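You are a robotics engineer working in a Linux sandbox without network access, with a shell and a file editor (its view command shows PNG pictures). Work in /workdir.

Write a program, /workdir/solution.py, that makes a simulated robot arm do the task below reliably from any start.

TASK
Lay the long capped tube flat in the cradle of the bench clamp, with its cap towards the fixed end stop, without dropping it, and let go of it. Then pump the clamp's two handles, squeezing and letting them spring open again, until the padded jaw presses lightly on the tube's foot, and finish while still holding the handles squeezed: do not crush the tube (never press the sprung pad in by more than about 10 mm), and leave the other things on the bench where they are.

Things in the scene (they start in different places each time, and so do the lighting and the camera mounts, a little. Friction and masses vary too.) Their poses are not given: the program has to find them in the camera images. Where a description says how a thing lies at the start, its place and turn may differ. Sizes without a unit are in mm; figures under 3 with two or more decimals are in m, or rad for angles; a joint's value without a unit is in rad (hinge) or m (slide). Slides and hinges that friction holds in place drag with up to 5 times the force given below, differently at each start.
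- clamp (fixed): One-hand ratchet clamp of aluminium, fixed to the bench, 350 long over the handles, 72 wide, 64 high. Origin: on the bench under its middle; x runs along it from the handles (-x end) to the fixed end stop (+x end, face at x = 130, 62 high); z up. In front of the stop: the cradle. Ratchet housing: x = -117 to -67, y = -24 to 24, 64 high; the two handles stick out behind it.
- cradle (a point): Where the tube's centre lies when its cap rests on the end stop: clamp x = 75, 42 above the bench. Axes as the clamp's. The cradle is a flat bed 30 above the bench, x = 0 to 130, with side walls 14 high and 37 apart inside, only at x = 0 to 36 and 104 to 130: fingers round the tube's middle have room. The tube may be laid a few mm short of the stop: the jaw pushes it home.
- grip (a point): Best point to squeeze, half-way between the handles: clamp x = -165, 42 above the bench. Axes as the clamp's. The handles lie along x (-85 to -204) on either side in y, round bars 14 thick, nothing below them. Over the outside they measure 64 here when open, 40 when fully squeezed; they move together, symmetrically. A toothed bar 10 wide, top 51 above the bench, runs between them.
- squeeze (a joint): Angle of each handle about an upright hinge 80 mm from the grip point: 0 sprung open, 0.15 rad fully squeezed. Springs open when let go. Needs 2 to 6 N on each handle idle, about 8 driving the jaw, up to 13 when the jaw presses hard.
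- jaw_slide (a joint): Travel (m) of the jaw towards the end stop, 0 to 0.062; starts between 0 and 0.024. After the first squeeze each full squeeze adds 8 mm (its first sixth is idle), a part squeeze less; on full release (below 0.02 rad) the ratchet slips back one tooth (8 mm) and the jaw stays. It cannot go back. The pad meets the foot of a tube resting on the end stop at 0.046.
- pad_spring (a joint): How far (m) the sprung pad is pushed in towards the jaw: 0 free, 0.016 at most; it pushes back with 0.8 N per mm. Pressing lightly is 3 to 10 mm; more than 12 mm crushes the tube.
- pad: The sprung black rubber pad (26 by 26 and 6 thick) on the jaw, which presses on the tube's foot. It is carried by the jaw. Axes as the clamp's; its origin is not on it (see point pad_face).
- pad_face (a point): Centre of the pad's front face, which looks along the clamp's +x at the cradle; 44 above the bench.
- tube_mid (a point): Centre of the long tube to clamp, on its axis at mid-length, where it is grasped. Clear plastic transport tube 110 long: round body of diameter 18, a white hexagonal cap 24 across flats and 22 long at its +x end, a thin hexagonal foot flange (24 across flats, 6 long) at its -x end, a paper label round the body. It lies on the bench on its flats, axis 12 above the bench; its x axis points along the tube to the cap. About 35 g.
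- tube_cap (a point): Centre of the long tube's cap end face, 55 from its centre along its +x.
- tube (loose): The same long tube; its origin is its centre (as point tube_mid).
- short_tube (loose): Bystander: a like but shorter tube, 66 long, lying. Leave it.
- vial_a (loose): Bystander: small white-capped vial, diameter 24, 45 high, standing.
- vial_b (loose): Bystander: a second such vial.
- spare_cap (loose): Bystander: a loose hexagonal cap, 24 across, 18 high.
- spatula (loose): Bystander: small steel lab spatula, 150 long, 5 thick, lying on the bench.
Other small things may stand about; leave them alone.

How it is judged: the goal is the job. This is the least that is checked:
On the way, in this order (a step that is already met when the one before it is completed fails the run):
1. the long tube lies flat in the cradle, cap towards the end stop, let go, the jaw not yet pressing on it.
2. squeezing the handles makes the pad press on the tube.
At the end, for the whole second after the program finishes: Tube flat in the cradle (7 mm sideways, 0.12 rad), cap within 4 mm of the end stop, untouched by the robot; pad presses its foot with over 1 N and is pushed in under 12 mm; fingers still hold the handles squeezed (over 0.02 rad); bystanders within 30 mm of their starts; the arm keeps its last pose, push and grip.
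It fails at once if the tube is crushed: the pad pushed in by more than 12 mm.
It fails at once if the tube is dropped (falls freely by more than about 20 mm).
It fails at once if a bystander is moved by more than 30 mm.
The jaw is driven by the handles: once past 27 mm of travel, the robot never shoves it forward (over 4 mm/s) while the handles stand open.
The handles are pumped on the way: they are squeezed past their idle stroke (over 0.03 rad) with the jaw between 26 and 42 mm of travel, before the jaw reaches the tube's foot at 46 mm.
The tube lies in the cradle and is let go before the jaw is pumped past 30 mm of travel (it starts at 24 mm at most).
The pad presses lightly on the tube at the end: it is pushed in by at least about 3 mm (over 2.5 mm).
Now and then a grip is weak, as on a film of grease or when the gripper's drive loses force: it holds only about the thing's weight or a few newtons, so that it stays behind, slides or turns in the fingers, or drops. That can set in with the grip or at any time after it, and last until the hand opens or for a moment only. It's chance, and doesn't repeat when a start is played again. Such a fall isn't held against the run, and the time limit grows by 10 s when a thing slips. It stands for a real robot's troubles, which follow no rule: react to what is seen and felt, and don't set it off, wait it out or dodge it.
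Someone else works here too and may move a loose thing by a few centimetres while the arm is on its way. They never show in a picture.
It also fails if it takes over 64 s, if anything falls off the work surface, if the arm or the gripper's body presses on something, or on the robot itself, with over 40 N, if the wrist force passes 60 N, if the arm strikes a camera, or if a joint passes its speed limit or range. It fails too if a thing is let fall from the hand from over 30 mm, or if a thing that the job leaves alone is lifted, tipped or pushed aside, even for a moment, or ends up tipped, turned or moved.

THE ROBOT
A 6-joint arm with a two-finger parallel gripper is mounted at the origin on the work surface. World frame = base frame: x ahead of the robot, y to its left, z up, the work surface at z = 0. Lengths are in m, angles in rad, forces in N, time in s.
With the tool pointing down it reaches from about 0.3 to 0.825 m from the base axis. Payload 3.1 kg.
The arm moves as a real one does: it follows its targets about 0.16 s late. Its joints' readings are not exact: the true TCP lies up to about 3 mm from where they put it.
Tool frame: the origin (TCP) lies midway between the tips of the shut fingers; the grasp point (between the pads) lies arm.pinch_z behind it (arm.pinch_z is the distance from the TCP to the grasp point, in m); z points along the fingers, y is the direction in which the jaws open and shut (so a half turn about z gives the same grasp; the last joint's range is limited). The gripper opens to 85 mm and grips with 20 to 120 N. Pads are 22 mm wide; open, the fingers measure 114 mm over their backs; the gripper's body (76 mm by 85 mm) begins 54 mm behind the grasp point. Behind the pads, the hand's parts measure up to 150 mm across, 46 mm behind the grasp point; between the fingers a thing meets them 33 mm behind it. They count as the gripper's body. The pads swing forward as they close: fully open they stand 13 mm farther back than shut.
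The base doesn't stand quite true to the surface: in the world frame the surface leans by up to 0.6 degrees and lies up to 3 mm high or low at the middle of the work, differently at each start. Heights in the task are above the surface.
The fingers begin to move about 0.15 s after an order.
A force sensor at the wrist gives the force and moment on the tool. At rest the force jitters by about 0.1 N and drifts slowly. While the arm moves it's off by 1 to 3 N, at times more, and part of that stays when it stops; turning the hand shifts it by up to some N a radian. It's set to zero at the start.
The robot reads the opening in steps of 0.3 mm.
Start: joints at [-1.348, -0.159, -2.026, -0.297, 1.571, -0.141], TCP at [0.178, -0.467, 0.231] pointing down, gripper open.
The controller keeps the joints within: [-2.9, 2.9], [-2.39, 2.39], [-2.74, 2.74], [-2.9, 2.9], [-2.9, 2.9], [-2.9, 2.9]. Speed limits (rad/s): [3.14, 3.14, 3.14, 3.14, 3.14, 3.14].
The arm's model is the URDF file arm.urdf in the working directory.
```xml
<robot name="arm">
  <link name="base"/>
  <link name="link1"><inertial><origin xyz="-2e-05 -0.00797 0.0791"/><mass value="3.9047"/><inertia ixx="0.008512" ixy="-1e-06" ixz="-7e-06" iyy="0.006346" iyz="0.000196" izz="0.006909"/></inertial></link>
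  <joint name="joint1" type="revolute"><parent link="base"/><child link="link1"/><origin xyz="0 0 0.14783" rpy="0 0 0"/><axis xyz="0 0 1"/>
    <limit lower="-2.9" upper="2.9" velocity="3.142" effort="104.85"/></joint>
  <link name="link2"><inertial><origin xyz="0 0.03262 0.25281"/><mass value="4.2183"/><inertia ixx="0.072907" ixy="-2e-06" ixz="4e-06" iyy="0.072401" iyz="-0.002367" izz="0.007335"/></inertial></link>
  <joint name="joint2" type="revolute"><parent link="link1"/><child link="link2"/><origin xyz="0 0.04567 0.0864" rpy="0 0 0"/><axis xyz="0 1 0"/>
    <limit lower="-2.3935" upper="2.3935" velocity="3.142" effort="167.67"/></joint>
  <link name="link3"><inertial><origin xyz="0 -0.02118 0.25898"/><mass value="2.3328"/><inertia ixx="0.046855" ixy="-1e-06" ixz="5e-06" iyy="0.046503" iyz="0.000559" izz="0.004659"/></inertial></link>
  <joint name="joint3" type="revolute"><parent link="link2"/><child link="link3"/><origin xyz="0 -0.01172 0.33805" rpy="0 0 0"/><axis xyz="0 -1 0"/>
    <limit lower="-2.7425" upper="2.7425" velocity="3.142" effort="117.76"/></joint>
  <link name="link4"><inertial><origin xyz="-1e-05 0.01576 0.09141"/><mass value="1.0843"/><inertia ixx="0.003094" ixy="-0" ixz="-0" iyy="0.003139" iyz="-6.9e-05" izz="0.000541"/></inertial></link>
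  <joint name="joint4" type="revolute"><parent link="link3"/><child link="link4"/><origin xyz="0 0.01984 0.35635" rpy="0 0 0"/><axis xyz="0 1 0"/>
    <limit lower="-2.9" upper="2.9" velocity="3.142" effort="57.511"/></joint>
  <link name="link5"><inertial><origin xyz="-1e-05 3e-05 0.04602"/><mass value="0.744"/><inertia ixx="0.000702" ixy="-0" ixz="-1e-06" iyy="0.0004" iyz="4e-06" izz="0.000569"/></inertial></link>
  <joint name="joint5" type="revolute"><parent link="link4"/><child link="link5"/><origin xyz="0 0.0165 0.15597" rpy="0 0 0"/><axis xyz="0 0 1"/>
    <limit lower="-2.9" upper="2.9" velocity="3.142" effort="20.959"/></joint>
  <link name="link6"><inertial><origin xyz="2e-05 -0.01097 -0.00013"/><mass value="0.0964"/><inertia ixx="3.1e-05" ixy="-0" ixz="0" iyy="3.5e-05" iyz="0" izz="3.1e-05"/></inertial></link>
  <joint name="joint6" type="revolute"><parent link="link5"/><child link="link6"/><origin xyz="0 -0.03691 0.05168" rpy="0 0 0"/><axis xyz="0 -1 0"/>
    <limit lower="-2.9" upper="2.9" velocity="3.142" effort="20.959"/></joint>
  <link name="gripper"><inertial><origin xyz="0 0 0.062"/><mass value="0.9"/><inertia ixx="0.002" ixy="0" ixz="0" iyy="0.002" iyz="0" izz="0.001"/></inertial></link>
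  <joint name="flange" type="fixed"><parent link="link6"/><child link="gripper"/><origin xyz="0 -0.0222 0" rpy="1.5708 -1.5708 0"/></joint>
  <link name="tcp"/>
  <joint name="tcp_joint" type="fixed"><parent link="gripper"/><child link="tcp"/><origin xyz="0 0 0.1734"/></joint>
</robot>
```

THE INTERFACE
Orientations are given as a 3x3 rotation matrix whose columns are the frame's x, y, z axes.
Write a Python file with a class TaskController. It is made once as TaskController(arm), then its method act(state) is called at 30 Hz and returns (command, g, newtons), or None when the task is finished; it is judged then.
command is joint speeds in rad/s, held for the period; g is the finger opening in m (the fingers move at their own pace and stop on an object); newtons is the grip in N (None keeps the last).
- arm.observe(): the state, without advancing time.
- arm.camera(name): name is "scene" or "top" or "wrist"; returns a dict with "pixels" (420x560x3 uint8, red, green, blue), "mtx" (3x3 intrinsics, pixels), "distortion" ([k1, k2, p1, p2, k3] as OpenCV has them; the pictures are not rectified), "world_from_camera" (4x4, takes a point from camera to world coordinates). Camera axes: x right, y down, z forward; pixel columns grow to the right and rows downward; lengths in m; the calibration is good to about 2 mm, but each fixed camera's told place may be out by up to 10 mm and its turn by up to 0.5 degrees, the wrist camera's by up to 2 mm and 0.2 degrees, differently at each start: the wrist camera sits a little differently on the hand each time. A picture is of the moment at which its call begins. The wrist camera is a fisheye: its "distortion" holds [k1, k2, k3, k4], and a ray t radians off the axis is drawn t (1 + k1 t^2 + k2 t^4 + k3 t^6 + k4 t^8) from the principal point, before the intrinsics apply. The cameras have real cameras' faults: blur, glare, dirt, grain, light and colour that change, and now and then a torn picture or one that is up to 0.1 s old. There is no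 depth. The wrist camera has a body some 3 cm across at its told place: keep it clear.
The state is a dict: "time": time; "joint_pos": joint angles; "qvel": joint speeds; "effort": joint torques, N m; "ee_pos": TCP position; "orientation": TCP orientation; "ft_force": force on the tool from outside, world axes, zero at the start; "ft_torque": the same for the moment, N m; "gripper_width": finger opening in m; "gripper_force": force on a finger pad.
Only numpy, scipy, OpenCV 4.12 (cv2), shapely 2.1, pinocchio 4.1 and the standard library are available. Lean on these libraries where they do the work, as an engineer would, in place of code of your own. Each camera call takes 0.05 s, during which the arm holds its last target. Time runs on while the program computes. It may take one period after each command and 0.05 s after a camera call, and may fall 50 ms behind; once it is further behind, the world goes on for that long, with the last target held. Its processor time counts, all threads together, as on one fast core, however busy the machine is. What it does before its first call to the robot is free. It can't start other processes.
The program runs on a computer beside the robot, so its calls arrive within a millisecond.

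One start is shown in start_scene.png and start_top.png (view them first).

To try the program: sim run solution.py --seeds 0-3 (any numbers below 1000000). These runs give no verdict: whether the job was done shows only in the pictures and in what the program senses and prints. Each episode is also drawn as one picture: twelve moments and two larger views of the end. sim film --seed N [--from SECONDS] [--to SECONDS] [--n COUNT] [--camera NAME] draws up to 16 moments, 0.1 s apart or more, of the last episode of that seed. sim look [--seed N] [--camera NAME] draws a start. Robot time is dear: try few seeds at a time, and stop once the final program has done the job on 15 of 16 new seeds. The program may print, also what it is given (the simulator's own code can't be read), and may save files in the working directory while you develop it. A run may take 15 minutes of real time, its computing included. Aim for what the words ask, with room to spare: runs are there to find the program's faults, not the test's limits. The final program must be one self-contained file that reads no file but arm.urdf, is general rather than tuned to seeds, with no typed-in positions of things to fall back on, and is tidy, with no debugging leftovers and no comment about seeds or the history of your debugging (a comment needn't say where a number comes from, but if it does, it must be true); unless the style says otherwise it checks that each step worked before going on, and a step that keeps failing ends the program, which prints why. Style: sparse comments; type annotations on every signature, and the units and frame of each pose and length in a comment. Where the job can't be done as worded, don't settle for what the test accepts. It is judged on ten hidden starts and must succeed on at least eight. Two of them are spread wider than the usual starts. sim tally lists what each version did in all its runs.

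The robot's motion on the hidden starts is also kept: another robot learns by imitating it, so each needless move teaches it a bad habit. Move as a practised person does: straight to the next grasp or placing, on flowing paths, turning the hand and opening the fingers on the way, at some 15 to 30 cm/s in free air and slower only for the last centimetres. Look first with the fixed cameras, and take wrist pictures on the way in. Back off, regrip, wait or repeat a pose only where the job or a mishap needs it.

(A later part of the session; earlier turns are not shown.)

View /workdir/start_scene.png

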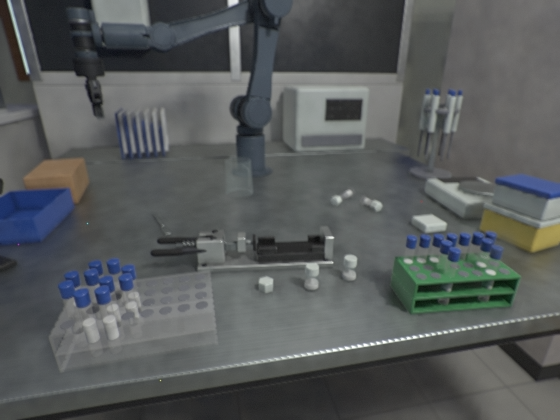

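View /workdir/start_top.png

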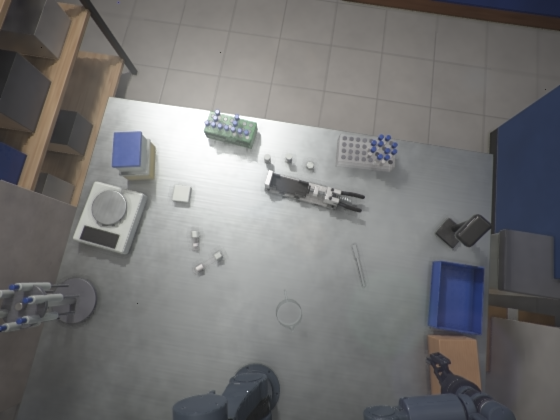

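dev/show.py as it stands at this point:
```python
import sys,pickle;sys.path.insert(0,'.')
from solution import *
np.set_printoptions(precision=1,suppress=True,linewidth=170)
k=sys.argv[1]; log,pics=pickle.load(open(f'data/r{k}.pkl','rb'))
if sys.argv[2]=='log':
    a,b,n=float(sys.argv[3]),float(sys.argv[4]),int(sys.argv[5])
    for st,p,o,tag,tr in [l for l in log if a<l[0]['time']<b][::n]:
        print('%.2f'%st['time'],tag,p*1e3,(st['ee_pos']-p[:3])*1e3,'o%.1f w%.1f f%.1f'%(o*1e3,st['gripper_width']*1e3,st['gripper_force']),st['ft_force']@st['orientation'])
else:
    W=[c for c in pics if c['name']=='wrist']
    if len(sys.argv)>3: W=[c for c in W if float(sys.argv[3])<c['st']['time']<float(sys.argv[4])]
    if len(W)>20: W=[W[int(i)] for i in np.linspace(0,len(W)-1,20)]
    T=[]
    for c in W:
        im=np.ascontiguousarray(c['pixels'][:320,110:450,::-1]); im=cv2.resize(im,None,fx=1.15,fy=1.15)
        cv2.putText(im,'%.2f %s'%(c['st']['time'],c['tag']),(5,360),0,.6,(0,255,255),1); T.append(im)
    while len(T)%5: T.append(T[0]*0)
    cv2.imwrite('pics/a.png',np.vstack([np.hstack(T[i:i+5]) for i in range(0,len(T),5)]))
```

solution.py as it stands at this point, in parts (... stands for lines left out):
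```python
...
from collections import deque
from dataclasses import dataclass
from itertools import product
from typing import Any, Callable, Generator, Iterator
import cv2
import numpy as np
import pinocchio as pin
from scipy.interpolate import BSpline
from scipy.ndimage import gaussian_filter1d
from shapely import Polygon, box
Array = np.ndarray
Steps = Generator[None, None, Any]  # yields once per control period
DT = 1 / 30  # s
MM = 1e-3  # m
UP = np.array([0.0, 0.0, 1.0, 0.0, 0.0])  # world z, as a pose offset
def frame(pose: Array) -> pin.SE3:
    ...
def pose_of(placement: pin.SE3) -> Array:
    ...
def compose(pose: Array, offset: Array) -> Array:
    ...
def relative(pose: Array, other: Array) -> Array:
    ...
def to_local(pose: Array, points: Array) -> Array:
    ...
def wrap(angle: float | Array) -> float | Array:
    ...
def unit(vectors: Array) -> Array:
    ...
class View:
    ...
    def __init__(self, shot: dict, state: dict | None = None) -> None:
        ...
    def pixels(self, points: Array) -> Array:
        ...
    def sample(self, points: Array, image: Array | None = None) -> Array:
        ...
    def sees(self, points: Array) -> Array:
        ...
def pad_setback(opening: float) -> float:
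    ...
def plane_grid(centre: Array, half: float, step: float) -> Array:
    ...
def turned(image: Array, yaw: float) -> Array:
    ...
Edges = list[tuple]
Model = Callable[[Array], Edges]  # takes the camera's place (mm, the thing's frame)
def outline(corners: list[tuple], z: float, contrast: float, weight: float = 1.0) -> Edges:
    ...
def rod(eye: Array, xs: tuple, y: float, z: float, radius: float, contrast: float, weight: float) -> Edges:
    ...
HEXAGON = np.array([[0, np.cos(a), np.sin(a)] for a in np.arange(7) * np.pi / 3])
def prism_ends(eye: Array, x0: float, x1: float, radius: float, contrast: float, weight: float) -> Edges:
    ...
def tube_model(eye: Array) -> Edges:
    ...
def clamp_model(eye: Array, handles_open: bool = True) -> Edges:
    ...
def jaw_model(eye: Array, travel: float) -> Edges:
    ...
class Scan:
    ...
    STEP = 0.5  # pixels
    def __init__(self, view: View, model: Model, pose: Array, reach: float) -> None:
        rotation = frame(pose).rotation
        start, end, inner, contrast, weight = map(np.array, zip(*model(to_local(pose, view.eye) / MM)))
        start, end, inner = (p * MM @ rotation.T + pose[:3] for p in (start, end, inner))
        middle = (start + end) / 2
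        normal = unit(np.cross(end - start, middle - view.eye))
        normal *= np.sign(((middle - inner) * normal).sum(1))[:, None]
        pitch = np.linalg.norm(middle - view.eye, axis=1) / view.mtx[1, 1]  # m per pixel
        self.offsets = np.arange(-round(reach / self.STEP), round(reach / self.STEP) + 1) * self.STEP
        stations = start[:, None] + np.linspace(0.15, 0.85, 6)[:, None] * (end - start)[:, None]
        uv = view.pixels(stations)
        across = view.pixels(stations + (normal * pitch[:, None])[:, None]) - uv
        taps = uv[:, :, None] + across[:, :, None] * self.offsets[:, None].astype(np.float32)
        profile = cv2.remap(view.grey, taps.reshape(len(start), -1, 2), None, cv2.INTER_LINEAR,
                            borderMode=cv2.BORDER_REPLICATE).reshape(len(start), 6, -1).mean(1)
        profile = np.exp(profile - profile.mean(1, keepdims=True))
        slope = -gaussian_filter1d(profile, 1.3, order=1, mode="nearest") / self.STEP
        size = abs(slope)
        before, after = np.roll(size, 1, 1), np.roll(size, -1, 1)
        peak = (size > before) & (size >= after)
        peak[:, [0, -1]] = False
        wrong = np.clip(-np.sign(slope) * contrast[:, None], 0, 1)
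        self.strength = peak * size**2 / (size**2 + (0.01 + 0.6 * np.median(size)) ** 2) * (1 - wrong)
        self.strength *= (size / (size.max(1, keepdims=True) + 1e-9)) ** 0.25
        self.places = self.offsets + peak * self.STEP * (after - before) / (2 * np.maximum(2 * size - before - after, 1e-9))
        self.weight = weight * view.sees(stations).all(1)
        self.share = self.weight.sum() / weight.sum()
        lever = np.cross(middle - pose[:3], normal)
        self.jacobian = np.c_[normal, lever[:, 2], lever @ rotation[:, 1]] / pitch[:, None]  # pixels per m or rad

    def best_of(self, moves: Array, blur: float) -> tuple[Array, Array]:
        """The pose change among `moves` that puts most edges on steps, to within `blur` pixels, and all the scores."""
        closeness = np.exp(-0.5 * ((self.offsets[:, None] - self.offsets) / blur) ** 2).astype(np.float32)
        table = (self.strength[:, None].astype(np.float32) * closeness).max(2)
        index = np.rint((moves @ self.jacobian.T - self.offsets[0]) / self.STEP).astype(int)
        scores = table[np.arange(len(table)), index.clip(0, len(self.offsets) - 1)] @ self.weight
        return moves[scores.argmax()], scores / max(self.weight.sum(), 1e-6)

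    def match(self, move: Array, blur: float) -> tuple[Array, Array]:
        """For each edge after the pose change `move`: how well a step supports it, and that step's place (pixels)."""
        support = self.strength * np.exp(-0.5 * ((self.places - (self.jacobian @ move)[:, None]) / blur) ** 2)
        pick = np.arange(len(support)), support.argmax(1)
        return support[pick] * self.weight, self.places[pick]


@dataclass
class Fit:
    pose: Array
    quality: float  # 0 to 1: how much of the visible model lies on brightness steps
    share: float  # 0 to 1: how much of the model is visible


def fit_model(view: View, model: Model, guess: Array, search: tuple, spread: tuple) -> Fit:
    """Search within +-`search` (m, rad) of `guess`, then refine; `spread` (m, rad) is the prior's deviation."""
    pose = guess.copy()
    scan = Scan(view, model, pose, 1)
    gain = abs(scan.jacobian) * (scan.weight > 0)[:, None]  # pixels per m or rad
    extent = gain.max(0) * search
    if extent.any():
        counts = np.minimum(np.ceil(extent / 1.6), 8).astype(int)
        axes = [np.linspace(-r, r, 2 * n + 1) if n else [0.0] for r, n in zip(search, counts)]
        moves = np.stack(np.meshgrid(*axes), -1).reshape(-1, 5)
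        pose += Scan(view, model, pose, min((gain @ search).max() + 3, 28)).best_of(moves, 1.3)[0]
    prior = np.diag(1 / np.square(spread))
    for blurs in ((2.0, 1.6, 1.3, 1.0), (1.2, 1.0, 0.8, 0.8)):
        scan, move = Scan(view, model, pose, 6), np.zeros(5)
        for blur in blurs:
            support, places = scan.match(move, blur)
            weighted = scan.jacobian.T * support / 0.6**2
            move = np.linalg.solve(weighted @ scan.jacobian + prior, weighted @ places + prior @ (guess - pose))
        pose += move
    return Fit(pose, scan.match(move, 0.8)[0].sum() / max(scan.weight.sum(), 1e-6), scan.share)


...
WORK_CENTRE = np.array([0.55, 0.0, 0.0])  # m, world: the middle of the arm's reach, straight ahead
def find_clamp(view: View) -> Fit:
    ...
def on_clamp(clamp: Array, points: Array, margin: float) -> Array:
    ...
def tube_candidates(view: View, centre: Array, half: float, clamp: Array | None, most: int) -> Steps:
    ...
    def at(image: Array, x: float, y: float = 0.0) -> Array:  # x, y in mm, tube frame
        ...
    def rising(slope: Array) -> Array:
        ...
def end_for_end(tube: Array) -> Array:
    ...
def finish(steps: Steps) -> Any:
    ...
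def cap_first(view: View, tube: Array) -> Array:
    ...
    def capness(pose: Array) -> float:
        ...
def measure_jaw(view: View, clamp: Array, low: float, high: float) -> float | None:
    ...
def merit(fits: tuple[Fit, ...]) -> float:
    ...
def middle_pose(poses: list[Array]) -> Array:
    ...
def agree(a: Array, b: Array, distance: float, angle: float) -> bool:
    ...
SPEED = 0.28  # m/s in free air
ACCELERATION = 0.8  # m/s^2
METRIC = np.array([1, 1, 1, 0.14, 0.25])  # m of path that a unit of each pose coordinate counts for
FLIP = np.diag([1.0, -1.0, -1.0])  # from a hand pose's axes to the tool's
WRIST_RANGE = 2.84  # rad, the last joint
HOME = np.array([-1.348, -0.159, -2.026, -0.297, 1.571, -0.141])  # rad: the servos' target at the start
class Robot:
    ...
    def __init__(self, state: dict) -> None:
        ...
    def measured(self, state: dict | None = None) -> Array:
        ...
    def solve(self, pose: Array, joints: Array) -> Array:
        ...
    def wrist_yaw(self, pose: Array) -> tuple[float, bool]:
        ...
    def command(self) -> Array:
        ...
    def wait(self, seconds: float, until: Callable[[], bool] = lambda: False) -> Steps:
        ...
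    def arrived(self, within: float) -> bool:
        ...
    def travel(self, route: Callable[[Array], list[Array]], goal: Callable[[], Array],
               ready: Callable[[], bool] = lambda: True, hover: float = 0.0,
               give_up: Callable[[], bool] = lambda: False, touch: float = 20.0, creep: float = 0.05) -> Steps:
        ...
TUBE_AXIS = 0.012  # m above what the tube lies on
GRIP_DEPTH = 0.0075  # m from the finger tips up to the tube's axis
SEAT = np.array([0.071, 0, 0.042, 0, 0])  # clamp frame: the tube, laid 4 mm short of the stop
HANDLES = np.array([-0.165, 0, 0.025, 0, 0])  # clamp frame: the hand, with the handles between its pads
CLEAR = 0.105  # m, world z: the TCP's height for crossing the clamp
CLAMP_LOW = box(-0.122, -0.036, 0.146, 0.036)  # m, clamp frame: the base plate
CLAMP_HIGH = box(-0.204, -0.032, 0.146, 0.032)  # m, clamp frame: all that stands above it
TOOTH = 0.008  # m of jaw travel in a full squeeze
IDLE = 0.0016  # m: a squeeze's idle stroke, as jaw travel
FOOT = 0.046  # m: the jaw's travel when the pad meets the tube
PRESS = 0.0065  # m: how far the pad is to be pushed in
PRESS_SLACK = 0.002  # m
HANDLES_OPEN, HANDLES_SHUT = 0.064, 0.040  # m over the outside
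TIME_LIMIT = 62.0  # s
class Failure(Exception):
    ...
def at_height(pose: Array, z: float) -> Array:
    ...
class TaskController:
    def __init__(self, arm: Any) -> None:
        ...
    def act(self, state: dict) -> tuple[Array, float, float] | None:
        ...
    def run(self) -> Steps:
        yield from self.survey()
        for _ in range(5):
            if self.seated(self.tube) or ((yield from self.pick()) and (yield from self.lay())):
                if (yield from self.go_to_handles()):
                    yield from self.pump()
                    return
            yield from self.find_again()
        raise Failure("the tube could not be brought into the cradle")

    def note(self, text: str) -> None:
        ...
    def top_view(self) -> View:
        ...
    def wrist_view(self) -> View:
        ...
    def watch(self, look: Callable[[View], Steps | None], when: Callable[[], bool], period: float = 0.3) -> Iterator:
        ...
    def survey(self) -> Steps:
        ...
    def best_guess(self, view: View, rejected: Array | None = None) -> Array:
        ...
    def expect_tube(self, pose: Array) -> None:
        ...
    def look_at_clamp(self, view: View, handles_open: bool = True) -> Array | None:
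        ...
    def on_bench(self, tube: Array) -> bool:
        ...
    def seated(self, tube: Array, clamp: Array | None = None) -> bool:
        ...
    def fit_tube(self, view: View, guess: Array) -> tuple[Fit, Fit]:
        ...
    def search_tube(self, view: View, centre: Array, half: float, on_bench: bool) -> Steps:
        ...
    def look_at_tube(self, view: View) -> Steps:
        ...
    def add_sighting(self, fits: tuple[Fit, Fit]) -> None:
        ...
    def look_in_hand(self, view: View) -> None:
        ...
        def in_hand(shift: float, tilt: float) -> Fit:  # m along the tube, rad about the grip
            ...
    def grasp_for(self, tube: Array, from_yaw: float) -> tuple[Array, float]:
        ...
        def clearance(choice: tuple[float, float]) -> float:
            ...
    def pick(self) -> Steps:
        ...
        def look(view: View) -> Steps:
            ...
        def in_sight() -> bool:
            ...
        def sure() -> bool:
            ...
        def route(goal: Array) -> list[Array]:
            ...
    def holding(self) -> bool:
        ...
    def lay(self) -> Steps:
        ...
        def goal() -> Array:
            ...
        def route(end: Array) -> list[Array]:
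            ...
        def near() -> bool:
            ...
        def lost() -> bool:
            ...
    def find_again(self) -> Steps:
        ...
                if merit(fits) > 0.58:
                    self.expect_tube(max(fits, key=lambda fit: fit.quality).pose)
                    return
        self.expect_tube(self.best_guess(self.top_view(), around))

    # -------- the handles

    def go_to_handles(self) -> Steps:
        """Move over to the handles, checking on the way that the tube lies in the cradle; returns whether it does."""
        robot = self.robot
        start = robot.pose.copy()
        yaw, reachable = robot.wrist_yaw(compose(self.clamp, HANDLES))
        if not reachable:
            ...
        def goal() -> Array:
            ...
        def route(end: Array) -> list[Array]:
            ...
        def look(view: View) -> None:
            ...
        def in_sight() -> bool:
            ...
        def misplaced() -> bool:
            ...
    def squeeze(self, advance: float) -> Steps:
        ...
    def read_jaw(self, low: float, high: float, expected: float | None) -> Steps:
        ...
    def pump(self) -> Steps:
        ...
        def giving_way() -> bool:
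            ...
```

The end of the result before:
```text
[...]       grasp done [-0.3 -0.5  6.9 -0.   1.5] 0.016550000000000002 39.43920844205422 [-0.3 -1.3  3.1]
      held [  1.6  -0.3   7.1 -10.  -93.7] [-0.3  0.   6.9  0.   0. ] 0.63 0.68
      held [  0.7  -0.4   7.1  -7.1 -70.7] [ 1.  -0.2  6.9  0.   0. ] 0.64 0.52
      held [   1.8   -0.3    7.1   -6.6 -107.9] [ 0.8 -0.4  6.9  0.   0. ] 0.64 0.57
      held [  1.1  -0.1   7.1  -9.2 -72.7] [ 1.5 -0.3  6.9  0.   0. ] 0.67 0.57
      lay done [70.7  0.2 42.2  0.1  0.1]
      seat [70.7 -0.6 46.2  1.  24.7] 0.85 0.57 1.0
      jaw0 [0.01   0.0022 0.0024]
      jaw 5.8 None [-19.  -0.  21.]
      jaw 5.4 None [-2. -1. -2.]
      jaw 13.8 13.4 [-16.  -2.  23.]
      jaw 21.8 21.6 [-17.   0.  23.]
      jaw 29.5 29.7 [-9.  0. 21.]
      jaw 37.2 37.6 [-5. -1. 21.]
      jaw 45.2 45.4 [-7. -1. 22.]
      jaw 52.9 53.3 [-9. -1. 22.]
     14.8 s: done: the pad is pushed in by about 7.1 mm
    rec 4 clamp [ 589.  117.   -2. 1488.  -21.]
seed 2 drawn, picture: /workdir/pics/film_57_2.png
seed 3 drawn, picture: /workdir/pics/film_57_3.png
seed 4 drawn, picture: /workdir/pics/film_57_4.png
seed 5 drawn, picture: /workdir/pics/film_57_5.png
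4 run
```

```bash
cd /workdir; python3 - <<'E'
s=open('solution.py').read()
def rep(a,b,n=1):
    global s
    assert s.count(a)>=1,a
    s=s.replace(a,b)
def between(a,b,new):
    global s
    i=s.index(a); j=s.index(b,i) if b else len(s); s=s[:i]+new+s[j:]
rep("        self.weight = weight *","        self.signs = np.sign(slope)\n        self.weight = weight *")
between("    def match(","@dataclass",'''    def match(self, move: Array, bloom: float, blur: float) -> tuple[Array, Array, Array]:
        """After the pose change `move`, each edge's best step: its support, place (pixels) and sign.

        `bloom` is how far (pixels) bright faces spread over their edges.
        """
        misfit = self.places - (self.jacobian @ move)[:, None] - bloom * self.signs
        support = self.strength * np.exp(-0.5 * (misfit / blur) ** 2)
        pick = np.arange(len(support)), support.argmax(1)
        return support[pick] * self.weight, self.places[pick], self.signs[pick]


''')
between("    prior = np.diag(","# ------",'''    prior, bloom = np.diag(1 / np.square([*spread, 0.4])), 0.2
    for blurs in ((2.0, 1.6, 1.3, 1.0), (1.2, 1.0, 0.8, 0.8)):
        scan, move = Scan(view, model, pose, 6), np.zeros(5)
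        for blur in blurs:
            support, places, signs = scan.match(move, bloom, blur)
            jacobian = np.c_[scan.jacobian, signs]
            weighted = jacobian.T * support / 0.5**2
            solution = np.linalg.solve(weighted @ jacobian + prior, weighted @ places + prior @ np.r_[guess - pose, 0.2])
            move, bloom = solution[:5], solution[5]
        pose += move
    fit_model.bloom = bloom
    return Fit(pose, scan.match(move, bloom, 0.8)[0].sum() / max(scan.weight.sum(), 1e-6), scan.share)


''')
open('solution.py','w').write(s)
E
cat > dev/cal.py <<'E'
import sys,pickle,glob,collections;sys.path.insert(0,'.')
from solution import *
np.set_printoptions(precision=1,suppress=True,linewidth=190)
res=collections.defaultdict(list)
def acc(name,v,model,f):
    b=fit_model.bloom; sc=Scan(v,model,f.pose,6); su,pl,sg=sc.match(np.zeros(5),b,1.5); E=model(to_local(f.pose,v.eye)/MM)
    for e,s,p,g,J in zip(E,su,pl,sg,sc.jacobian):
        a,c=np.array(e[0],float),np.array(e[1],float); m=(a+c)/2
        key=(name,'x' if abs(a[0]-c[0])<.1 else 's',round(m[0]),round(abs(m[1])) if name=='c' and m[0]>-160 else 0,round(m[2]) if name=='c' and m[0]>-160 else 0)
        if s>.3*e[4] : res[key].append((p-b*g)/np.linalg.norm(J[:3])*1e3)
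for k in range(len(glob.glob('data/r*.pkl'))):
    log,pics=pickle.load(open(f'data/r{k}.pkl','rb')); print('---',k)
    P=[c for c in pics if c['tag']=='pick']; L=[c for c in pics if c['tag']=='lay']
    if not L: continue
    T=L[0]['tube']; C=L[-1]['clamp']
    for c in pics:
        if c['name']!='wrist': continue
        v=View(c,c['st']); m=lambda e:clamp_model(e,c['tag']!='pump')
        fc=fit_model(v,m,C,(.008,.008,0,.016,0),(.02,.02,.004,.1,.004)); o='%s h%3.0f C %s q%.2f s%.2f b%.1f'%(c['tag'][:4],c['st']['ee_pos'][2]*1e3,(fc.pose-np.r_[C[:2],0,C[3],0])*1e3,fc.quality,fc.share,fit_model.bloom)
        if fc.quality>.65 and fc.share>.6: acc('c',v,m,fc)
        f=None
        if c['tag']=='pick':
            f=fit_model(v,tube_model,T,(.006,.006,0,.08,0),(.02,.02,.02,.2,.002)); o+=' T %s'%((f.pose-np.r_[T[:2],0,T[3],0])*1e3)
        if c['tag']=='go_to_handles':
            f=fit_model(v,tube_model,compose(fc.pose,SEAT),(.006,.006,0,.08,0),(.02,.02,.02,.2,.002)); o+=' S %s'%(relative(fc.pose,f.pose)*1e3)
        if f and f.quality>.65: acc('t',v,tube_model,f)
        if c['tag']=='lay':
            h=pose_of(pin.SE3(c['st']['orientation']@FLIP,c['st']['ee_pos'])); g=c['held'].copy(); g[4]=0
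            f=fit_model(v,tube_model,compose(h,g),(.004,.004,0,0,0),(.01,.01,.0005,.01,.002)); o+=' H %s'%(relative(h,f.pose)*1e3)
        if f: o+=' q%.2f b%.1f'%(f.quality,fit_model.bloom)
        if c['tag']!='pump' and len(sys.argv)>1: print(o)
for k in sorted(res): print(k,len(res[k]),'%.2f %.2f'%(np.median(res[k]),np.subtract(*np.percentile(res[k],[75,25]))))
E
python3 dev/cal.py 1
```

```text
--- 0
pick h206 C [-1.3  2.7  2.4 -2.2 -0.5] q0.81 s0.98 b0.2 T [-0.9  3.9 11.7  6.2 -2.8] q0.57 b-0.0
pick h196 C [-0.5  1.8  1.4  1.1 -0.4] q0.81 s0.53 b0.1 T [-0.8  3.3  9.4 -7.8 -2.8] q0.63 b-0.0
pick h180 C [-0.6  1.4  3.5  5.8  0.6] q0.86 s0.41 b0.0 T [-0.6  2.2  7.2 -5.3 -2.8] q0.69 b0.1
pick h146 C [ 0.5  0.6  1.9  8.2 -0.1] q0.94 s0.27 b-0.0 T [-0.7  0.6  7.7 -6.2 -2.8] q0.68 b0.1
pick h 83 C [-1.   0.2  3.4  3.4 -0.2] q0.94 s0.02 b0.2 T [-0.4 -0.3 11.5 -2.4 -2.8] q0.72 b0.3
pick h 35 C [ 0.   0.   3.4  0.  -0.2] q0.00 s0.00 b0.2 T [-0.1 -0.6 12.1  5.2 -2.9] q0.83 b0.4
lay h125 C [ 0.6  0.4  2.8  5.  -0.2] q0.94 s0.22 b-0.1 H [ 0.1 -0.4 10.6  1.2 -0.1] q0.59 b0.6
lay h123 C [ 0.1  0.5  5.8  6.  -0.5] q0.68 s0.27 b-0.0 H [ 0.3 -0.2 10.5 -0.2 -0. ] q0.81 b0.8
lay h106 C [ 0.2 -0.1  4.9  2.1 -0.1] q0.87 s0.32 b-0.2 H [ 0.2 -0.3 10.5  0.6 -0. ] q0.84 b0.9
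lay h 80 C [ 0.2  0.1  3.6  1.5 -0.1] q0.96 s0.27 b-0.3 H [ 0.1 -0.6 10.5  7.1 -0.1] q0.82 b0.8
lay h 57 C [-0.1  0.5  2.7  0.3  0.1] q0.95 s0.27 b-0.2 H [ 0.2 -0.5 10.5  6.6 -0. ] q0.85 b0.8
go_t h 70 C [0.6 0.3 3.6 5.6 0.1] q0.94 s0.34 b-0.2 S [74.7 -3.5 47.4  9.6  0. ] q0.79 b-0.2
go_t h107 C [-0.1 -1.3  2.7  4.8 -0.4] q0.77 s0.44 b-0.3 S [77.  -2.2 31.2 10.   0. ] q0.74 b0.6
go_t h105 C [-0.7 -0.2 -0.4  4.3 -1.7] q0.79 s0.76 b-0.2 S [78.  -2.8 37.3  9.7  0.1] q0.80 b0.3
go_t h 90 C [-1.  -0.9  0.1  2.2  3.9] q0.79 s1.00 b-0.2 S [80.9 -2.8 37.2 12.6  0. ] q0.86 b0.3
--- 1
pick h201 C [-1.4  4.7 -2.2 14.6 -2.1] q0.78 s1.00 b-0.1 T [ 1.2  4.8  7.8  1.  -1. ] q0.74 b-0.0
pick h192 C [-1.6  4.4 -2.1 13.9 -4.1] q0.78 s1.00 b-0.2 T [ 0.4  4.5  3.8  0.6 -1. ] q0.67 b0.0
pick h176 C [-1.1  4.  -1.4  7.4 -4.2] q0.79 s1.00 b-0.1 T [ 0.2  2.4  6.7 -4.9 -1. ] q0.62 b-0.1
pick h143 C [-0.5  3.5 -1.9  3.3 -2.8] q0.77 s1.00 b-0.1 T [ -0.1   2.1   8.5 -34.2  -1. ] q0.65 b0.2
pick h 89 C [-0.4  2.9 -2.7  2.6 -4.1] q0.73 s1.00 b-0.1 T [-0.   0.   8.8 -0.7 -1. ] q0.62 b-0.1
pick h 38 C [-0.5  2.9 -3.   4.3 -5.5] q0.68 s1.00 b0.0 T [  2.    0.2  12.2 -10.9  -0.9] q0.51 b-0.2
pick h 11 C [-0.3  2.2 -2.6  4.7 -6.3] q0.62 s1.00 b-0.1 T [-0.8 -0.2  9.  -6.7 -1. ] q0.54 b0.1
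pick h  9 C [-0.4  2.6 -2.3  4.2 -5.6] q0.62 s1.00 b-0.1 T [ 0.1 -0.6 11.2  7.3 -1.1] q0.67 b0.1
lay h122 C [-0.2  0.6 -0.6  4.5 -4.2] q0.78 s0.36 b-0.1 H [ 0.9  1.4  7.8  1.3 -0.1] q0.74 b0.6
lay h113 C [ 0.1  0.1  0.1  1.7 -4.1] q0.87 s0.34 b-0.3 H [ 0.9  1.6  7.8 -0.  -0. ] q0.84 b1.0
lay h 89 C [ 0.1  0.1 -1.   0.7 -4. ] q0.85 s0.27 b-0.3 H [ 0.8  1.5  7.8 -0.3 -0. ] q0.84 b1.0
lay h 65 C [-0.9 -0.4 -1.3 -7.5 -3.9] q0.94 s0.27 b-0.3 H [ 0.8  1.6  7.8  0.3 -0. ] q0.87 b0.9
go_t h 75 C [ 0.1 -0.1 -0.9  0.8 -4.1] q0.94 s0.34 b-0.2 S [72.5  1.6 46.6 -5.   0.1] q0.85 b-0.1
go_t h104 C [ 0.1 -1.4 -2.   3.3 -5.5] q0.78 s0.46 b-0.3 S [74.5  2.4 32.8 -9.5  0. ] q0.82 b0.5
go_t h109 C [-0.8 -1.2 -3.8  2.6 -5.5] q0.84 s0.86 b-0.3 S [76.3  1.9 37.7 -8.7  0. ] q0.85 b0.3
go_t h 85 C [-0.9 -2.1 -4.5  1.8  7.9] q0.80 s1.00 b-0.2 S [80.4  2.2 37.3 -8.9 -0. ] q0.86 b0.4
--- 2
pick h201 C [-3.5  2.4 -0.5  0.8 -7. ] q0.75 s1.00 b0.2 T [  4.3  -1.4  -4.  -61.1  -0.7] q0.29 b0.5
pick h190 C [-2.5  1.5  0.4 -8.  -4.7] q0.78 s1.00 b0.2 T [  1.7   5.8   6.5 -32.7  -0.7] q0.29 b0.1
pick h170 C [-3.4  1.  -0.  -2.7 -4.6] q0.77 s1.00 b-0.1 T [ 0.6  1.3  0.9 -1.7 -0.7] q0.77 b0.0
pick h138 C [-3.7  1.  -0.7 -4.9 -6.7] q0.74 s0.76 b-0.2 T [ 0.1 -0.1  2.2 -0.2 -0.8] q0.80 b0.0
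pick h 93 C [ -1.6   0.5  -0.8 -17.4  -3.9] q0.74 s0.56 b0.2 T [-0.3 -0.6  4.2 -0.  -0.8] q0.67 b0.1
pick h 42 C [-6.9 -0.5  1.4 -0.4 -5.1] q0.74 s0.41 b0.2 T [-0.3 -0.3  6.9 -3.6 -0.9] q0.66 b0.2
lay h118 C [ 2.2  1.6 -5.8 -1.7 -4.2] q0.84 s0.39 b0.4 H [-3.   0.2  4.8  0.1 -0.1] q0.78 b1.0
lay h113 C [-0.7  0.6 -2.1 -7.  -4.3] q0.85 s0.32 b-0.1 H [-3.   0.2  4.8 -0.4 -0.1] q0.76 b1.0
lay h 96 C [-0.4 -0.3 -0.3 -2.6 -3.1] q0.79 s0.34 b-0.2 H [-3.5  0.1  4.6  0.5 -0.1] q0.69 b1.0
lay h 77 C [-0.3 -0.  -2.  -1.9 -4.1] q0.88 s0.27 b-0.1 H [-4.   0.1  4.4  3.4 -0.1] q0.77 b1.1
lay h 59 C [-1.2  0.1 -1.7 -6.8 -4.1] q0.90 s0.25 b-0.1 H [-4.1  0.1  4.8  2.1 -0.1] q0.79 b1.0
go_t h 72 C [-0.4  1.2 -3.1 -4.3 -3.9] q0.89 s0.27 b-0.4 S [66.2 -0.4 33.8 -0.5 -0. ] q0.94 b0.5
go_t h 99 C [-1.  -2.9  2.  -7.3 -3.9] q0.82 s0.41 b-0.2 S [70.5 -0.3 31.7  3.3 -0. ] q0.87 b0.2
go_t h103 C [-1.  -0.6 -4.  -6.7 -3.9] q0.81 s0.72 b-0.1 S [68.7 -0.6 38.7  2.2 -0. ] q0.87 b0.1
go_t h 98 C [-1.3 -1.8 -4.2 -8.4  0.1] q0.80 s1.00 b-0.2 S [70.4 -0.6 39.2  4.3 -0.1] q0.74 b0.1
go_t h 53 C [-1.5 -1.  -1.1 -6.7 -3.1] q0.81 s0.82 b-0.2 S [73.8 -1.1 35.8 18.5 -0.1] q0.70 b0.2
--- 3
pick h211 C [-2.5  1.6  2.7 -1.6  2.2] q0.75 s1.00 b0.0 T [-1.6 -0.1 14.5 19.7 -0.4] q0.82 b-0.1
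pick h199 C [ -1.7   1.1   2.5 -10.8   0.6] q0.74 s0.67 b0.0 T [-0.1  1.4  9.9  5.  -0.3] q0.85 b-0.0
pick h185 C [-3.1 -0.2  6.5 -3.7  0.7] q0.81 s0.41 b-0.1 T [ 0.2  1.4  6.5  3.  -0.4] q0.80 b-0.1
pick h156 C [ -8.7   0.3  12.2 -18.9   0.1] q0.80 s0.32 b-0.3 T [-0.2 -0.   9.3 -6.5 -0.4] q0.71 b-0.1
pick h105 C [ -6.2   2.   -0.  -14.1   1.5] q0.78 s0.25 b0.4 T [-0.1 -0.5  8.   1.5 -0.4] q0.78 b0.3
pick h 49 C [-7.8  2.5  9.  -0.4  0.1] q0.82 s0.20 b0.0 T [ 0.4  1.  18.6  4.4 -0.3] q0.76 b0.1
lay h 97 C [ -0.3   0.9   1.3 -15.7   1.3] q0.79 s0.25 b0.5 H [ 2.4 -0.1  6.6 -1.  -0.1] q0.45 b0.2
lay h120 C [-5.2  1.5  0.5 -6.3  1.4] q0.78 s0.29 b0.3 H [ 2.6  0.6  6.5  4.1 -0. ] q0.51 b0.0
lay h115 C [  0.    0.    1.6 -13.8   1.4] q0.88 s0.34 b-0.0 H [ 2.4 -0.4  6.5 -0.9 -0. ] q0.47 b0.2
lay h 97 C [1.9 0.  2.4 2.5 1.1] q0.79 s0.29 b0.1 H [ 1.7  0.1  6.7 -1.4 -0.1] q0.53 b0.6
lay h 77 C [ 1.2 -0.3  3.3 -1.9  1.1] q0.96 s0.27 b-0.2 H [ 1.3 -0.1  6.7 -0.2  0. ] q0.69 b0.7
go_t h 76 C [ 1.   0.   3.  -3.2  1.1] q0.90 s0.34 b-0.0 S [66.2 -2.4 43.  -4.7  0.1] q0.81 b0.1
go_t h103 C [ 0.1 -2.1  1.7 -6.7  0.3] q0.93 s0.41 b-0.1 S [68.  -1.9 36.6 -3.3  0. ] q0.75 b0.4
go_t h103 C [-0.6 -0.7 -1.2 -9.5 -1. ] q0.76 s0.76 b-0.0 S [68.1 -2.2 39.2  4.6  0. ] q0.83 b0.3
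go_t h 86 C [-1.  -1.3 -0.8 -9.6  9.5] q0.82 s1.00 b-0.1 S [70.8 -2.2 39.4  2.8 -0. ] q0.87 b0.3
--- 4
pick h205 C [-1.6 -1.7 -2.2  9.8 -7.7] q0.78 s0.88 b0.1 T [  1.8   5.1   4.5 -17.4  -0.4] q0.65 b-0.0
pick h190 C [-1.  -1.6 -1.5  5.8 -9.3] q0.80 s1.00 b-0.0 T [  3.1   6.9  -0.2 -49.1  -0.4] q0.60 b-0.0
pick h165 C [ 0.3 -1.2 -2.1 -1.3 -9.4] q0.83 s1.00 b0.0 T [  1.3   2.1   7.3 -39.2  -0.4] q0.60 b0.0
pick h123 C [-0.4 -1.8 -1.5 -2.2 -8.6] q0.79 s1.00 b0.0 T [ 0.2  0.7  7.1 -7.7 -0.4] q0.73 b0.1
pick h 77 C [-0.6 -2.4 -1.7 -3.7 -8.4] q0.71 s1.00 b0.1 T [ 0.1  0.2  7.6 -5.9 -0.4] q0.73 b0.2
pick h 34 C [-1.1 -2.7 -1.5 -4.2 -6.6] q0.62 s1.00 b0.1 T [ 0.1 -0.6  9.   6.9 -0.5] q0.55 b0.3
lay h118 C [-0.4 -1.2  2.  -6.7 -5.4] q0.76 s0.36 b-0.4 H [ 0.6 -0.2  7.1 -5.2 -0. ] q0.74 b0.9
lay h109 C [ 1.  -0.3 -1.5  7.7 -6.2] q0.78 s0.34 b-0.4 H [ 0.5 -0.1  7.1 -6.6 -0. ] q0.76 b0.8
lay h 88 C [ 1.9 -0.1 -2.4 15.4 -6.4] q0.88 s0.27 b-0.2 H [ 0.6  0.1  7.1 -5.9 -0. ] q0.79 b0.9
lay h 65 C [-0.8  0.1 -3.6 -2.6 -6.1] q0.90 s0.27 b-0.1 H [ 0.5 -0.4  7.1  1.4 -0. ] q0.83 b0.9
go_t h 73 C [ 0.1 -0.3 -1.5  0.8 -6.9] q0.89 s0.34 b-0.2 S [71.4 -0.6 48.4 -1.8  0.1] q0.86 b-0.2
go_t h102 C [-0.1 -2.2  0.6  0.1 -5.4] q0.85 s0.41 b-0.4 S [73.3  0.6 31.6 -2.5 -0. ] q0.77 b0.5
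go_t h101 C [-0.3 -0.5 -3.4  1.1 -7.5] q0.79 s0.76 b-0.3 S [73.  -0.1 39.4 -2.6 -0. ] q0.85 b0.2
go_t h 89 C [-0.3 -1.4 -3.   0.1 -2.1] q0.82 s1.00 b-0.2 S [75.1  0.1 39.2 -3.2 -0.1] q0.82 b0.1
--- 5
pick h209 C [ 0.   0.  -3.2  0.   0.6] q0.00 s0.00 b0.2 T [10.  11.6 17.  -5.5  0.2] q0.76 b0.2
pick h192 C [ 0.   0.  -3.2  0.   0.6] q0.00 s0.00 b0.2 T [ 10.5   5.7  14.8 -48.7   0.2] q0.55 b0.2
pick h168 C [ 0.   0.  -3.2  0.   0.6] q0.00 s0.00 b0.2 T [ 2.2  1.6 -2.  43.5  0.1] q0.53 b0.1
pick h127 C [ 0.1 -1.3 -3.1  0.8  0.6] q0.99 s0.02 b0.2 T [-0.7  3.2  0.  39.1  0.2] q0.75 b0.1
pick h 83 C [ 0.   0.  -3.2  0.   0.6] q0.00 s0.00 b0.2 T [-0.2  0.8  5.2  4.1  0.2] q0.80 b-0.0
pick h 65 C [ 0.   0.  -3.2  0.   0.6] q0.00 s0.00 b0.2 T [-0.9  2.2  2.7 32.   0.2] q0.83 b0.1
pick h 60 C [ 0.   0.  -3.2  0.   0.6] q0.00 s0.00 b0.2 T [ 0.2  0.3  6.2 -5.5  0.2] q0.74 b-0.0
pick h 57 C [ 0.2 -3.7 -3.   2.3  0.6] q0.99 s0.02 b0.2 T [-0.1 -0.1  7.4 -0.4  0.2] q0.70 b-0.1
pick h 25 C [ 0.   0.  -3.2  0.   0.6] q0.00 s0.00 b0.2 T [-0.6 -0.2  8.2 -0.   0.1] q0.75 b0.0
lay h115 C [ -1.7  -0.5  -1.6 -11.6   0.4] q0.81 s0.34 b-0.3 H [ 1.  -0.1  7.4  0.8 -0. ] q0.77 b0.7
lay h102 C [ 0.5 -0.  -4.2  5.8  0.4] q0.74 s0.34 b-0.2 H [ 0.9  0.1  7.5 -0.3 -0. ] q0.79 b0.8
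lay h 81 C [-1.  -0.4 -2.8 -7.1  0.6] q0.86 s0.27 b-0.4 H [ 0.9  0.1  7.5 -0.7 -0. ] q0.86 b0.8
lay h 57 C [ -1.4  -0.3  -2.7 -10.    0.6] q0.95 s0.27 b-0.5 H [ 0.8  0.2  7.5 -1.4  0. ] q0.90 b0.8
go_t h 71 C [ -1.6  -0.6  -1.4 -12.6   0.6] q0.90 s0.34 b-0.4 S [70.3 -1.8 47.1 20.4  0.1] q0.84 b-0.0
go_t h 99 C [ -1.8  -3.1   0.7 -14.7   1.6] q0.84 s0.41 b-0.4 S [72.8 -1.  32.3 23.7 -0. ] q0.80 b0.6
go_t h104 C [ -2.5  -0.9  -3.5 -16.8  -1.4] q0.77 s0.76 b-0.2 S [72.5 -1.4 37.9 25.2 -0. ] q0.87 b0.3
go_t h 88 C [ -2.8  -2.4  -4.3 -15.9   4.6] q0.80 s1.00 b-0.2 S [76.6 -1.4 37.8 22.2 -0.1] q0.87 b0.3
('c', 's', -188, 0, 0) 92 0.07 0.47
('c', 's', -172, 0, 0) 96 0.12 0.49
('c', 's', -104, 8, 64) 149 -0.18 0.29
('c', 's', -104, 22, 64) 147 -0.32 0.58
('c', 's', -90, 13, 66) 150 0.23 0.88
('c', 's', -90, 18, 66) 150 0.13 0.60
('c', 's', -85, 10, 66) 150 -0.11 0.42
('c', 's', -85, 21, 66) 150 -0.19 0.39
('c', 's', -80, 13, 66) 150 -0.33 0.48
('c', 's', -80, 18, 66) 150 -0.33 0.42
('c', 's', 18, 26, 8) 16 -0.86 3.20
('c', 's', 18, 26, 44) 132 -0.01 0.26
('c', 's', 56, 26, 8) 17 0.85 2.70
('c', 's', 56, 26, 30) 132 0.42 0.52
('c', 's', 84, 26, 8) 15 0.75 2.35
('c', 's', 84, 26, 30) 132 0.28 0.43
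('c', 's', 113, 26, 8) 15 0.38 1.68
('c', 's', 113, 26, 44) 43 0.12 0.59
('c', 's', 138, 26, 62) 58 0.51 1.10
('c', 'x', -204, 0, 0) 43 0.48 0.65
('c', 'x', -116, 16, 64) 122 -0.55 0.67
('c', 'x', -87, 0, 64) 75 0.08 0.35
('c', 'x', -67, 12, 64) 142 0.26 0.41
('c', 'x', 0, 20, 8) 94 -0.80 1.66
('c', 'x', 0, 20, 30) 11 2.55 1.11
('c', 'x', 130, 0, 62) 29 0.12 0.49
('c', 'x', 130, 18, 62) 59 0.14 0.42
('c', 'x', 146, 0, 62) 26 0.89 0.92
('t', 's', -39, 0, 0) 90 -0.21 0.53
('t', 's', -27, 0, 0) 94 -0.26 0.47
('t', 's', -6, 0, 0) 93 -0.10 0.42
('t', 's', 18, 0, 0) 98 -0.08 0.49
('t', 's', 38, 0, 0) 102 0.07 0.34
('t', 's', 50, 0, 0) 103 -0.04 0.30
('t', 'x', -55, 0, 0) 73 0.47 2.67
('t', 'x', -49, 0, 0) 89 -0.87 1.88
('t', 'x', -45, 0, 0) 109 0.17 0.88
('t', 'x', -21, 0, 0) 117 0.36 0.68
('t', 'x', 33, 0, 0) 143 0.26 0.42
('t', 'x', 55, 0, 0) 140 0.18 0.40
```

```bash
cd /workdir; cat > dev/cal2.py <<'E'
import sys,pickle,glob,collections;sys.path.insert(0,'.')
import solution as S
from solution import *
np.set_printoptions(precision=1,suppress=True,linewidth=190)
off=collections.defaultdict(float)
def key(name,e):
    a,c=np.array(e[0],float),np.array(e[1],float); m=(a+c)/2; x=abs(a[0]-c[0])<.1
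    if name=='t': return (name,'x' if x else 's',round(m[0]) if x else (0 if m[0]>30 else 1 if m[0]>-20 else 2))
    if round(m[2])==66: return (name,'pin')
    if m[0]<-160: return (name,'h',x)
    return (name,'x',round(m[0]),round(m[2])) if x else (name,'s',round(abs(m[1])),round(m[2]))
def shifted(name,model):
    def f(eye):
        out=[]
        for e in model(eye):
            a,b,i=(np.array(p,float) for p in e[:3]); t=unit(b-a); n=(a+b)/2-i; 
            if key(name,e)[1]=='x' or key(name,e)==('c','h',True): n=np.array([np.sign(n[0]),0,0])
            else: n=unit(n-t*(n@t))
            d=off[key(name,e)]*n; out.append((a+d,b+d,*e[2:]))
        return out
    return f
V=[]
for k in range(len(glob.glob('data/r*.pkl'))):
    log,pics=pickle.load(open(f'data/r{k}.pkl','rb')); L=[c for c in pics if c['tag']=='lay']
    for c in pics:
        if c['name']=='wrist' and L and c['st']['ee_pos'][2]<.16: V.append((k,c,View(c,c['st']),L[-1]['clamp']))
FIX={('c','x',130,62),('c','x',-67,64),('t','x',55),('t','x',33)}
for it in range(6):
    res=collections.defaultdict(list); Z=collections.defaultdict(list)
    def acc(name,v,model,f):
        b=fit_model.bloom; sc=Scan(v,shifted(name,model),f.pose,6); su,pl,sg=sc.match(np.zeros(5),b,1.5)
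        for e,s,p,g,J in zip(model(to_local(f.pose,v.eye)/MM),su,pl,sg,sc.jacobian):
            gain=abs(J[:3]@frame(f.pose).rotation[:,0]) if key(name,e)[1]=='x' else np.linalg.norm(J[:3])
            if s>.3*e[4]: res[key(name,e)].append((p-b*g)/gain*1e3)
    for k,c,v,C in V:
        m=lambda e:clamp_model(e,c['tag']!='pump')
        fc=fit_model(v,shifted('c',m),np.r_[C[:4],0],(.008,.008,0,.016,0),(.02,.02,.01,.1,.003))
        if fc.share>.2: Z[k,c['tag'][:2]].append(fc.pose[2]*1e3)
        if fc.quality>.65 and fc.share>.7:
            acc('c',v,m,fc)
            if c['tag']=='go_to_handles':
                f=fit_model(v,shifted('t',tube_model),compose(fc.pose,SEAT),(.006,.006,0,.08,0),(.02,.02,.0002,.2,.001))
                if f.quality>.65: acc('t',v,tube_model,f)
    for k in res:
        if k not in FIX: off[k]+=np.median(res[k])
for k in sorted(res,key=str): print(k,len(res[k]),'off %.2f res %.2f iqr %.2f'%(off[k],np.median(res[k]),np.subtract(*np.percentile(res[k],[75,25]))))
for k in Z: print(k,np.array(Z[k]))
E
python3 dev/cal2.py
```

```text
('c', 'h', np.False_) 124 off 0.14 res 0.04 iqr 0.41
('c', 'h', np.True_) 27 off 0.99 res 0.01 iqr 0.73
('c', 'pin') 804 off 0.01 res 0.03 iqr 0.41
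('c', 's', 22, 64) 129 off -0.52 res -0.05 iqr 0.37
('c', 's', 26, 30) 250 off 0.73 res 0.06 iqr 0.39
('c', 's', 26, 44) 159 off 0.30 res 0.03 iqr 0.26
('c', 's', 26, 62) 41 off 0.42 res -0.07 iqr 1.07
('c', 's', 26, 8) 28 off -2.28 res -0.06 iqr 1.02
('c', 's', 8, 64) 133 off -0.27 res -0.01 iqr 0.23
('c', 'x', -116, 64) 133 off -1.46 res -0.07 iqr 0.31
('c', 'x', -67, 64) 125 off 0.00 res 0.31 iqr 0.45
('c', 'x', -87, 64) 67 off -0.27 res -0.06 iqr 0.29
('c', 'x', 0, 30) 10 off 2.73 res 0.03 iqr 0.25
('c', 'x', 0, 8) 80 off -2.19 res -0.02 iqr 0.58
('c', 'x', 130, 62) 63 off 0.00 res 0.02 iqr 0.60
('c', 'x', 146, 62) 17 off 2.10 res -0.14 iqr 1.85
('t', 's', 0) 52 off -0.18 res -0.01 iqr 0.28
('t', 's', 1) 52 off -0.14 res -0.00 iqr 0.34
('t', 's', 2) 52 off -0.28 res -0.01 iqr 0.20
('t', 'x', -21) 38 off 1.88 res 0.06 iqr 0.84
('t', 'x', -45) 29 off -1.25 res -0.10 iqr 0.58
('t', 'x', -49) 28 off -0.35 res 0.10 iqr 0.61
('t', 'x', -55) 30 off 2.27 res -0.09 iqr 1.13
('t', 'x', 33) 36 off 0.00 res 0.61 iqr 0.77
('t', 'x', 55) 36 off 0.00 res -0.10 iqr 1.10
(0, 'pi') [1.9]
(0, 'la') [ 3.8 -6.6  1.1  0.9  0.3]
(0, 'go') [ 0.7 -2.9  0.3  0.3]
(0, 'pu') [0.6 0.5 0.4 0.5 0.4 0.4 0.5]
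(1, 'pi') [-1.9 -2.4 -2.7 -2.4 -2.2]
(1, 'la') [-3.  -1.8 -2.9 -3.4]
(1, 'go') [-3.5 -4.5 -3.1 -4.4]
(1, 'pu') [-3.  -2.9 -3.1 -2.9 -3.  -2.8 -3.  -3.1 -2.7 -3.  -2.9]
(2, 'pi') [-1.2 -0.8 -1.1]
(2, 'la') [-6.5 -7.7 -5.1 -5.  -4.6]
(2, 'go') [-5.4 -0.9 -3.7 -3.8 -2.5]
(2, 'pu') [-2.6 -3.  -2.6 -2.6 -2.5 -2.5]
(3, 'pi') [-16.9  -3.4]
(3, 'la') [ 0.3 -3.2 -2.8 -1.2  1.6]
(3, 'go') [-1.6 -3.1 -1.1 -1.2]
(3, 'pu') [-0.5 -0.7 -0.7 -0.8 -0.8 -0.8]
(4, 'pi') [-1.7 -2.3 -2.3]
(4, 'la') [-1.9 -4.7 -5.2 -5.3]
(4, 'go') [-5.2 -3.6 -2.7 -3.1]
(4, 'pu') [-2.3 -2.4 -2.7 -2.4 -2.6 -2.4 -2.4 -2.4]
(5, 'la') [-4.1 -7.9 -5.3 -5. ]
(5, 'go') [-4.3 -2.1 -3.1 -4.2]
(5, 'pu') [-3.5 -3.6 -3.5 -3.3 -3.2 -3.3 -3.3]
```

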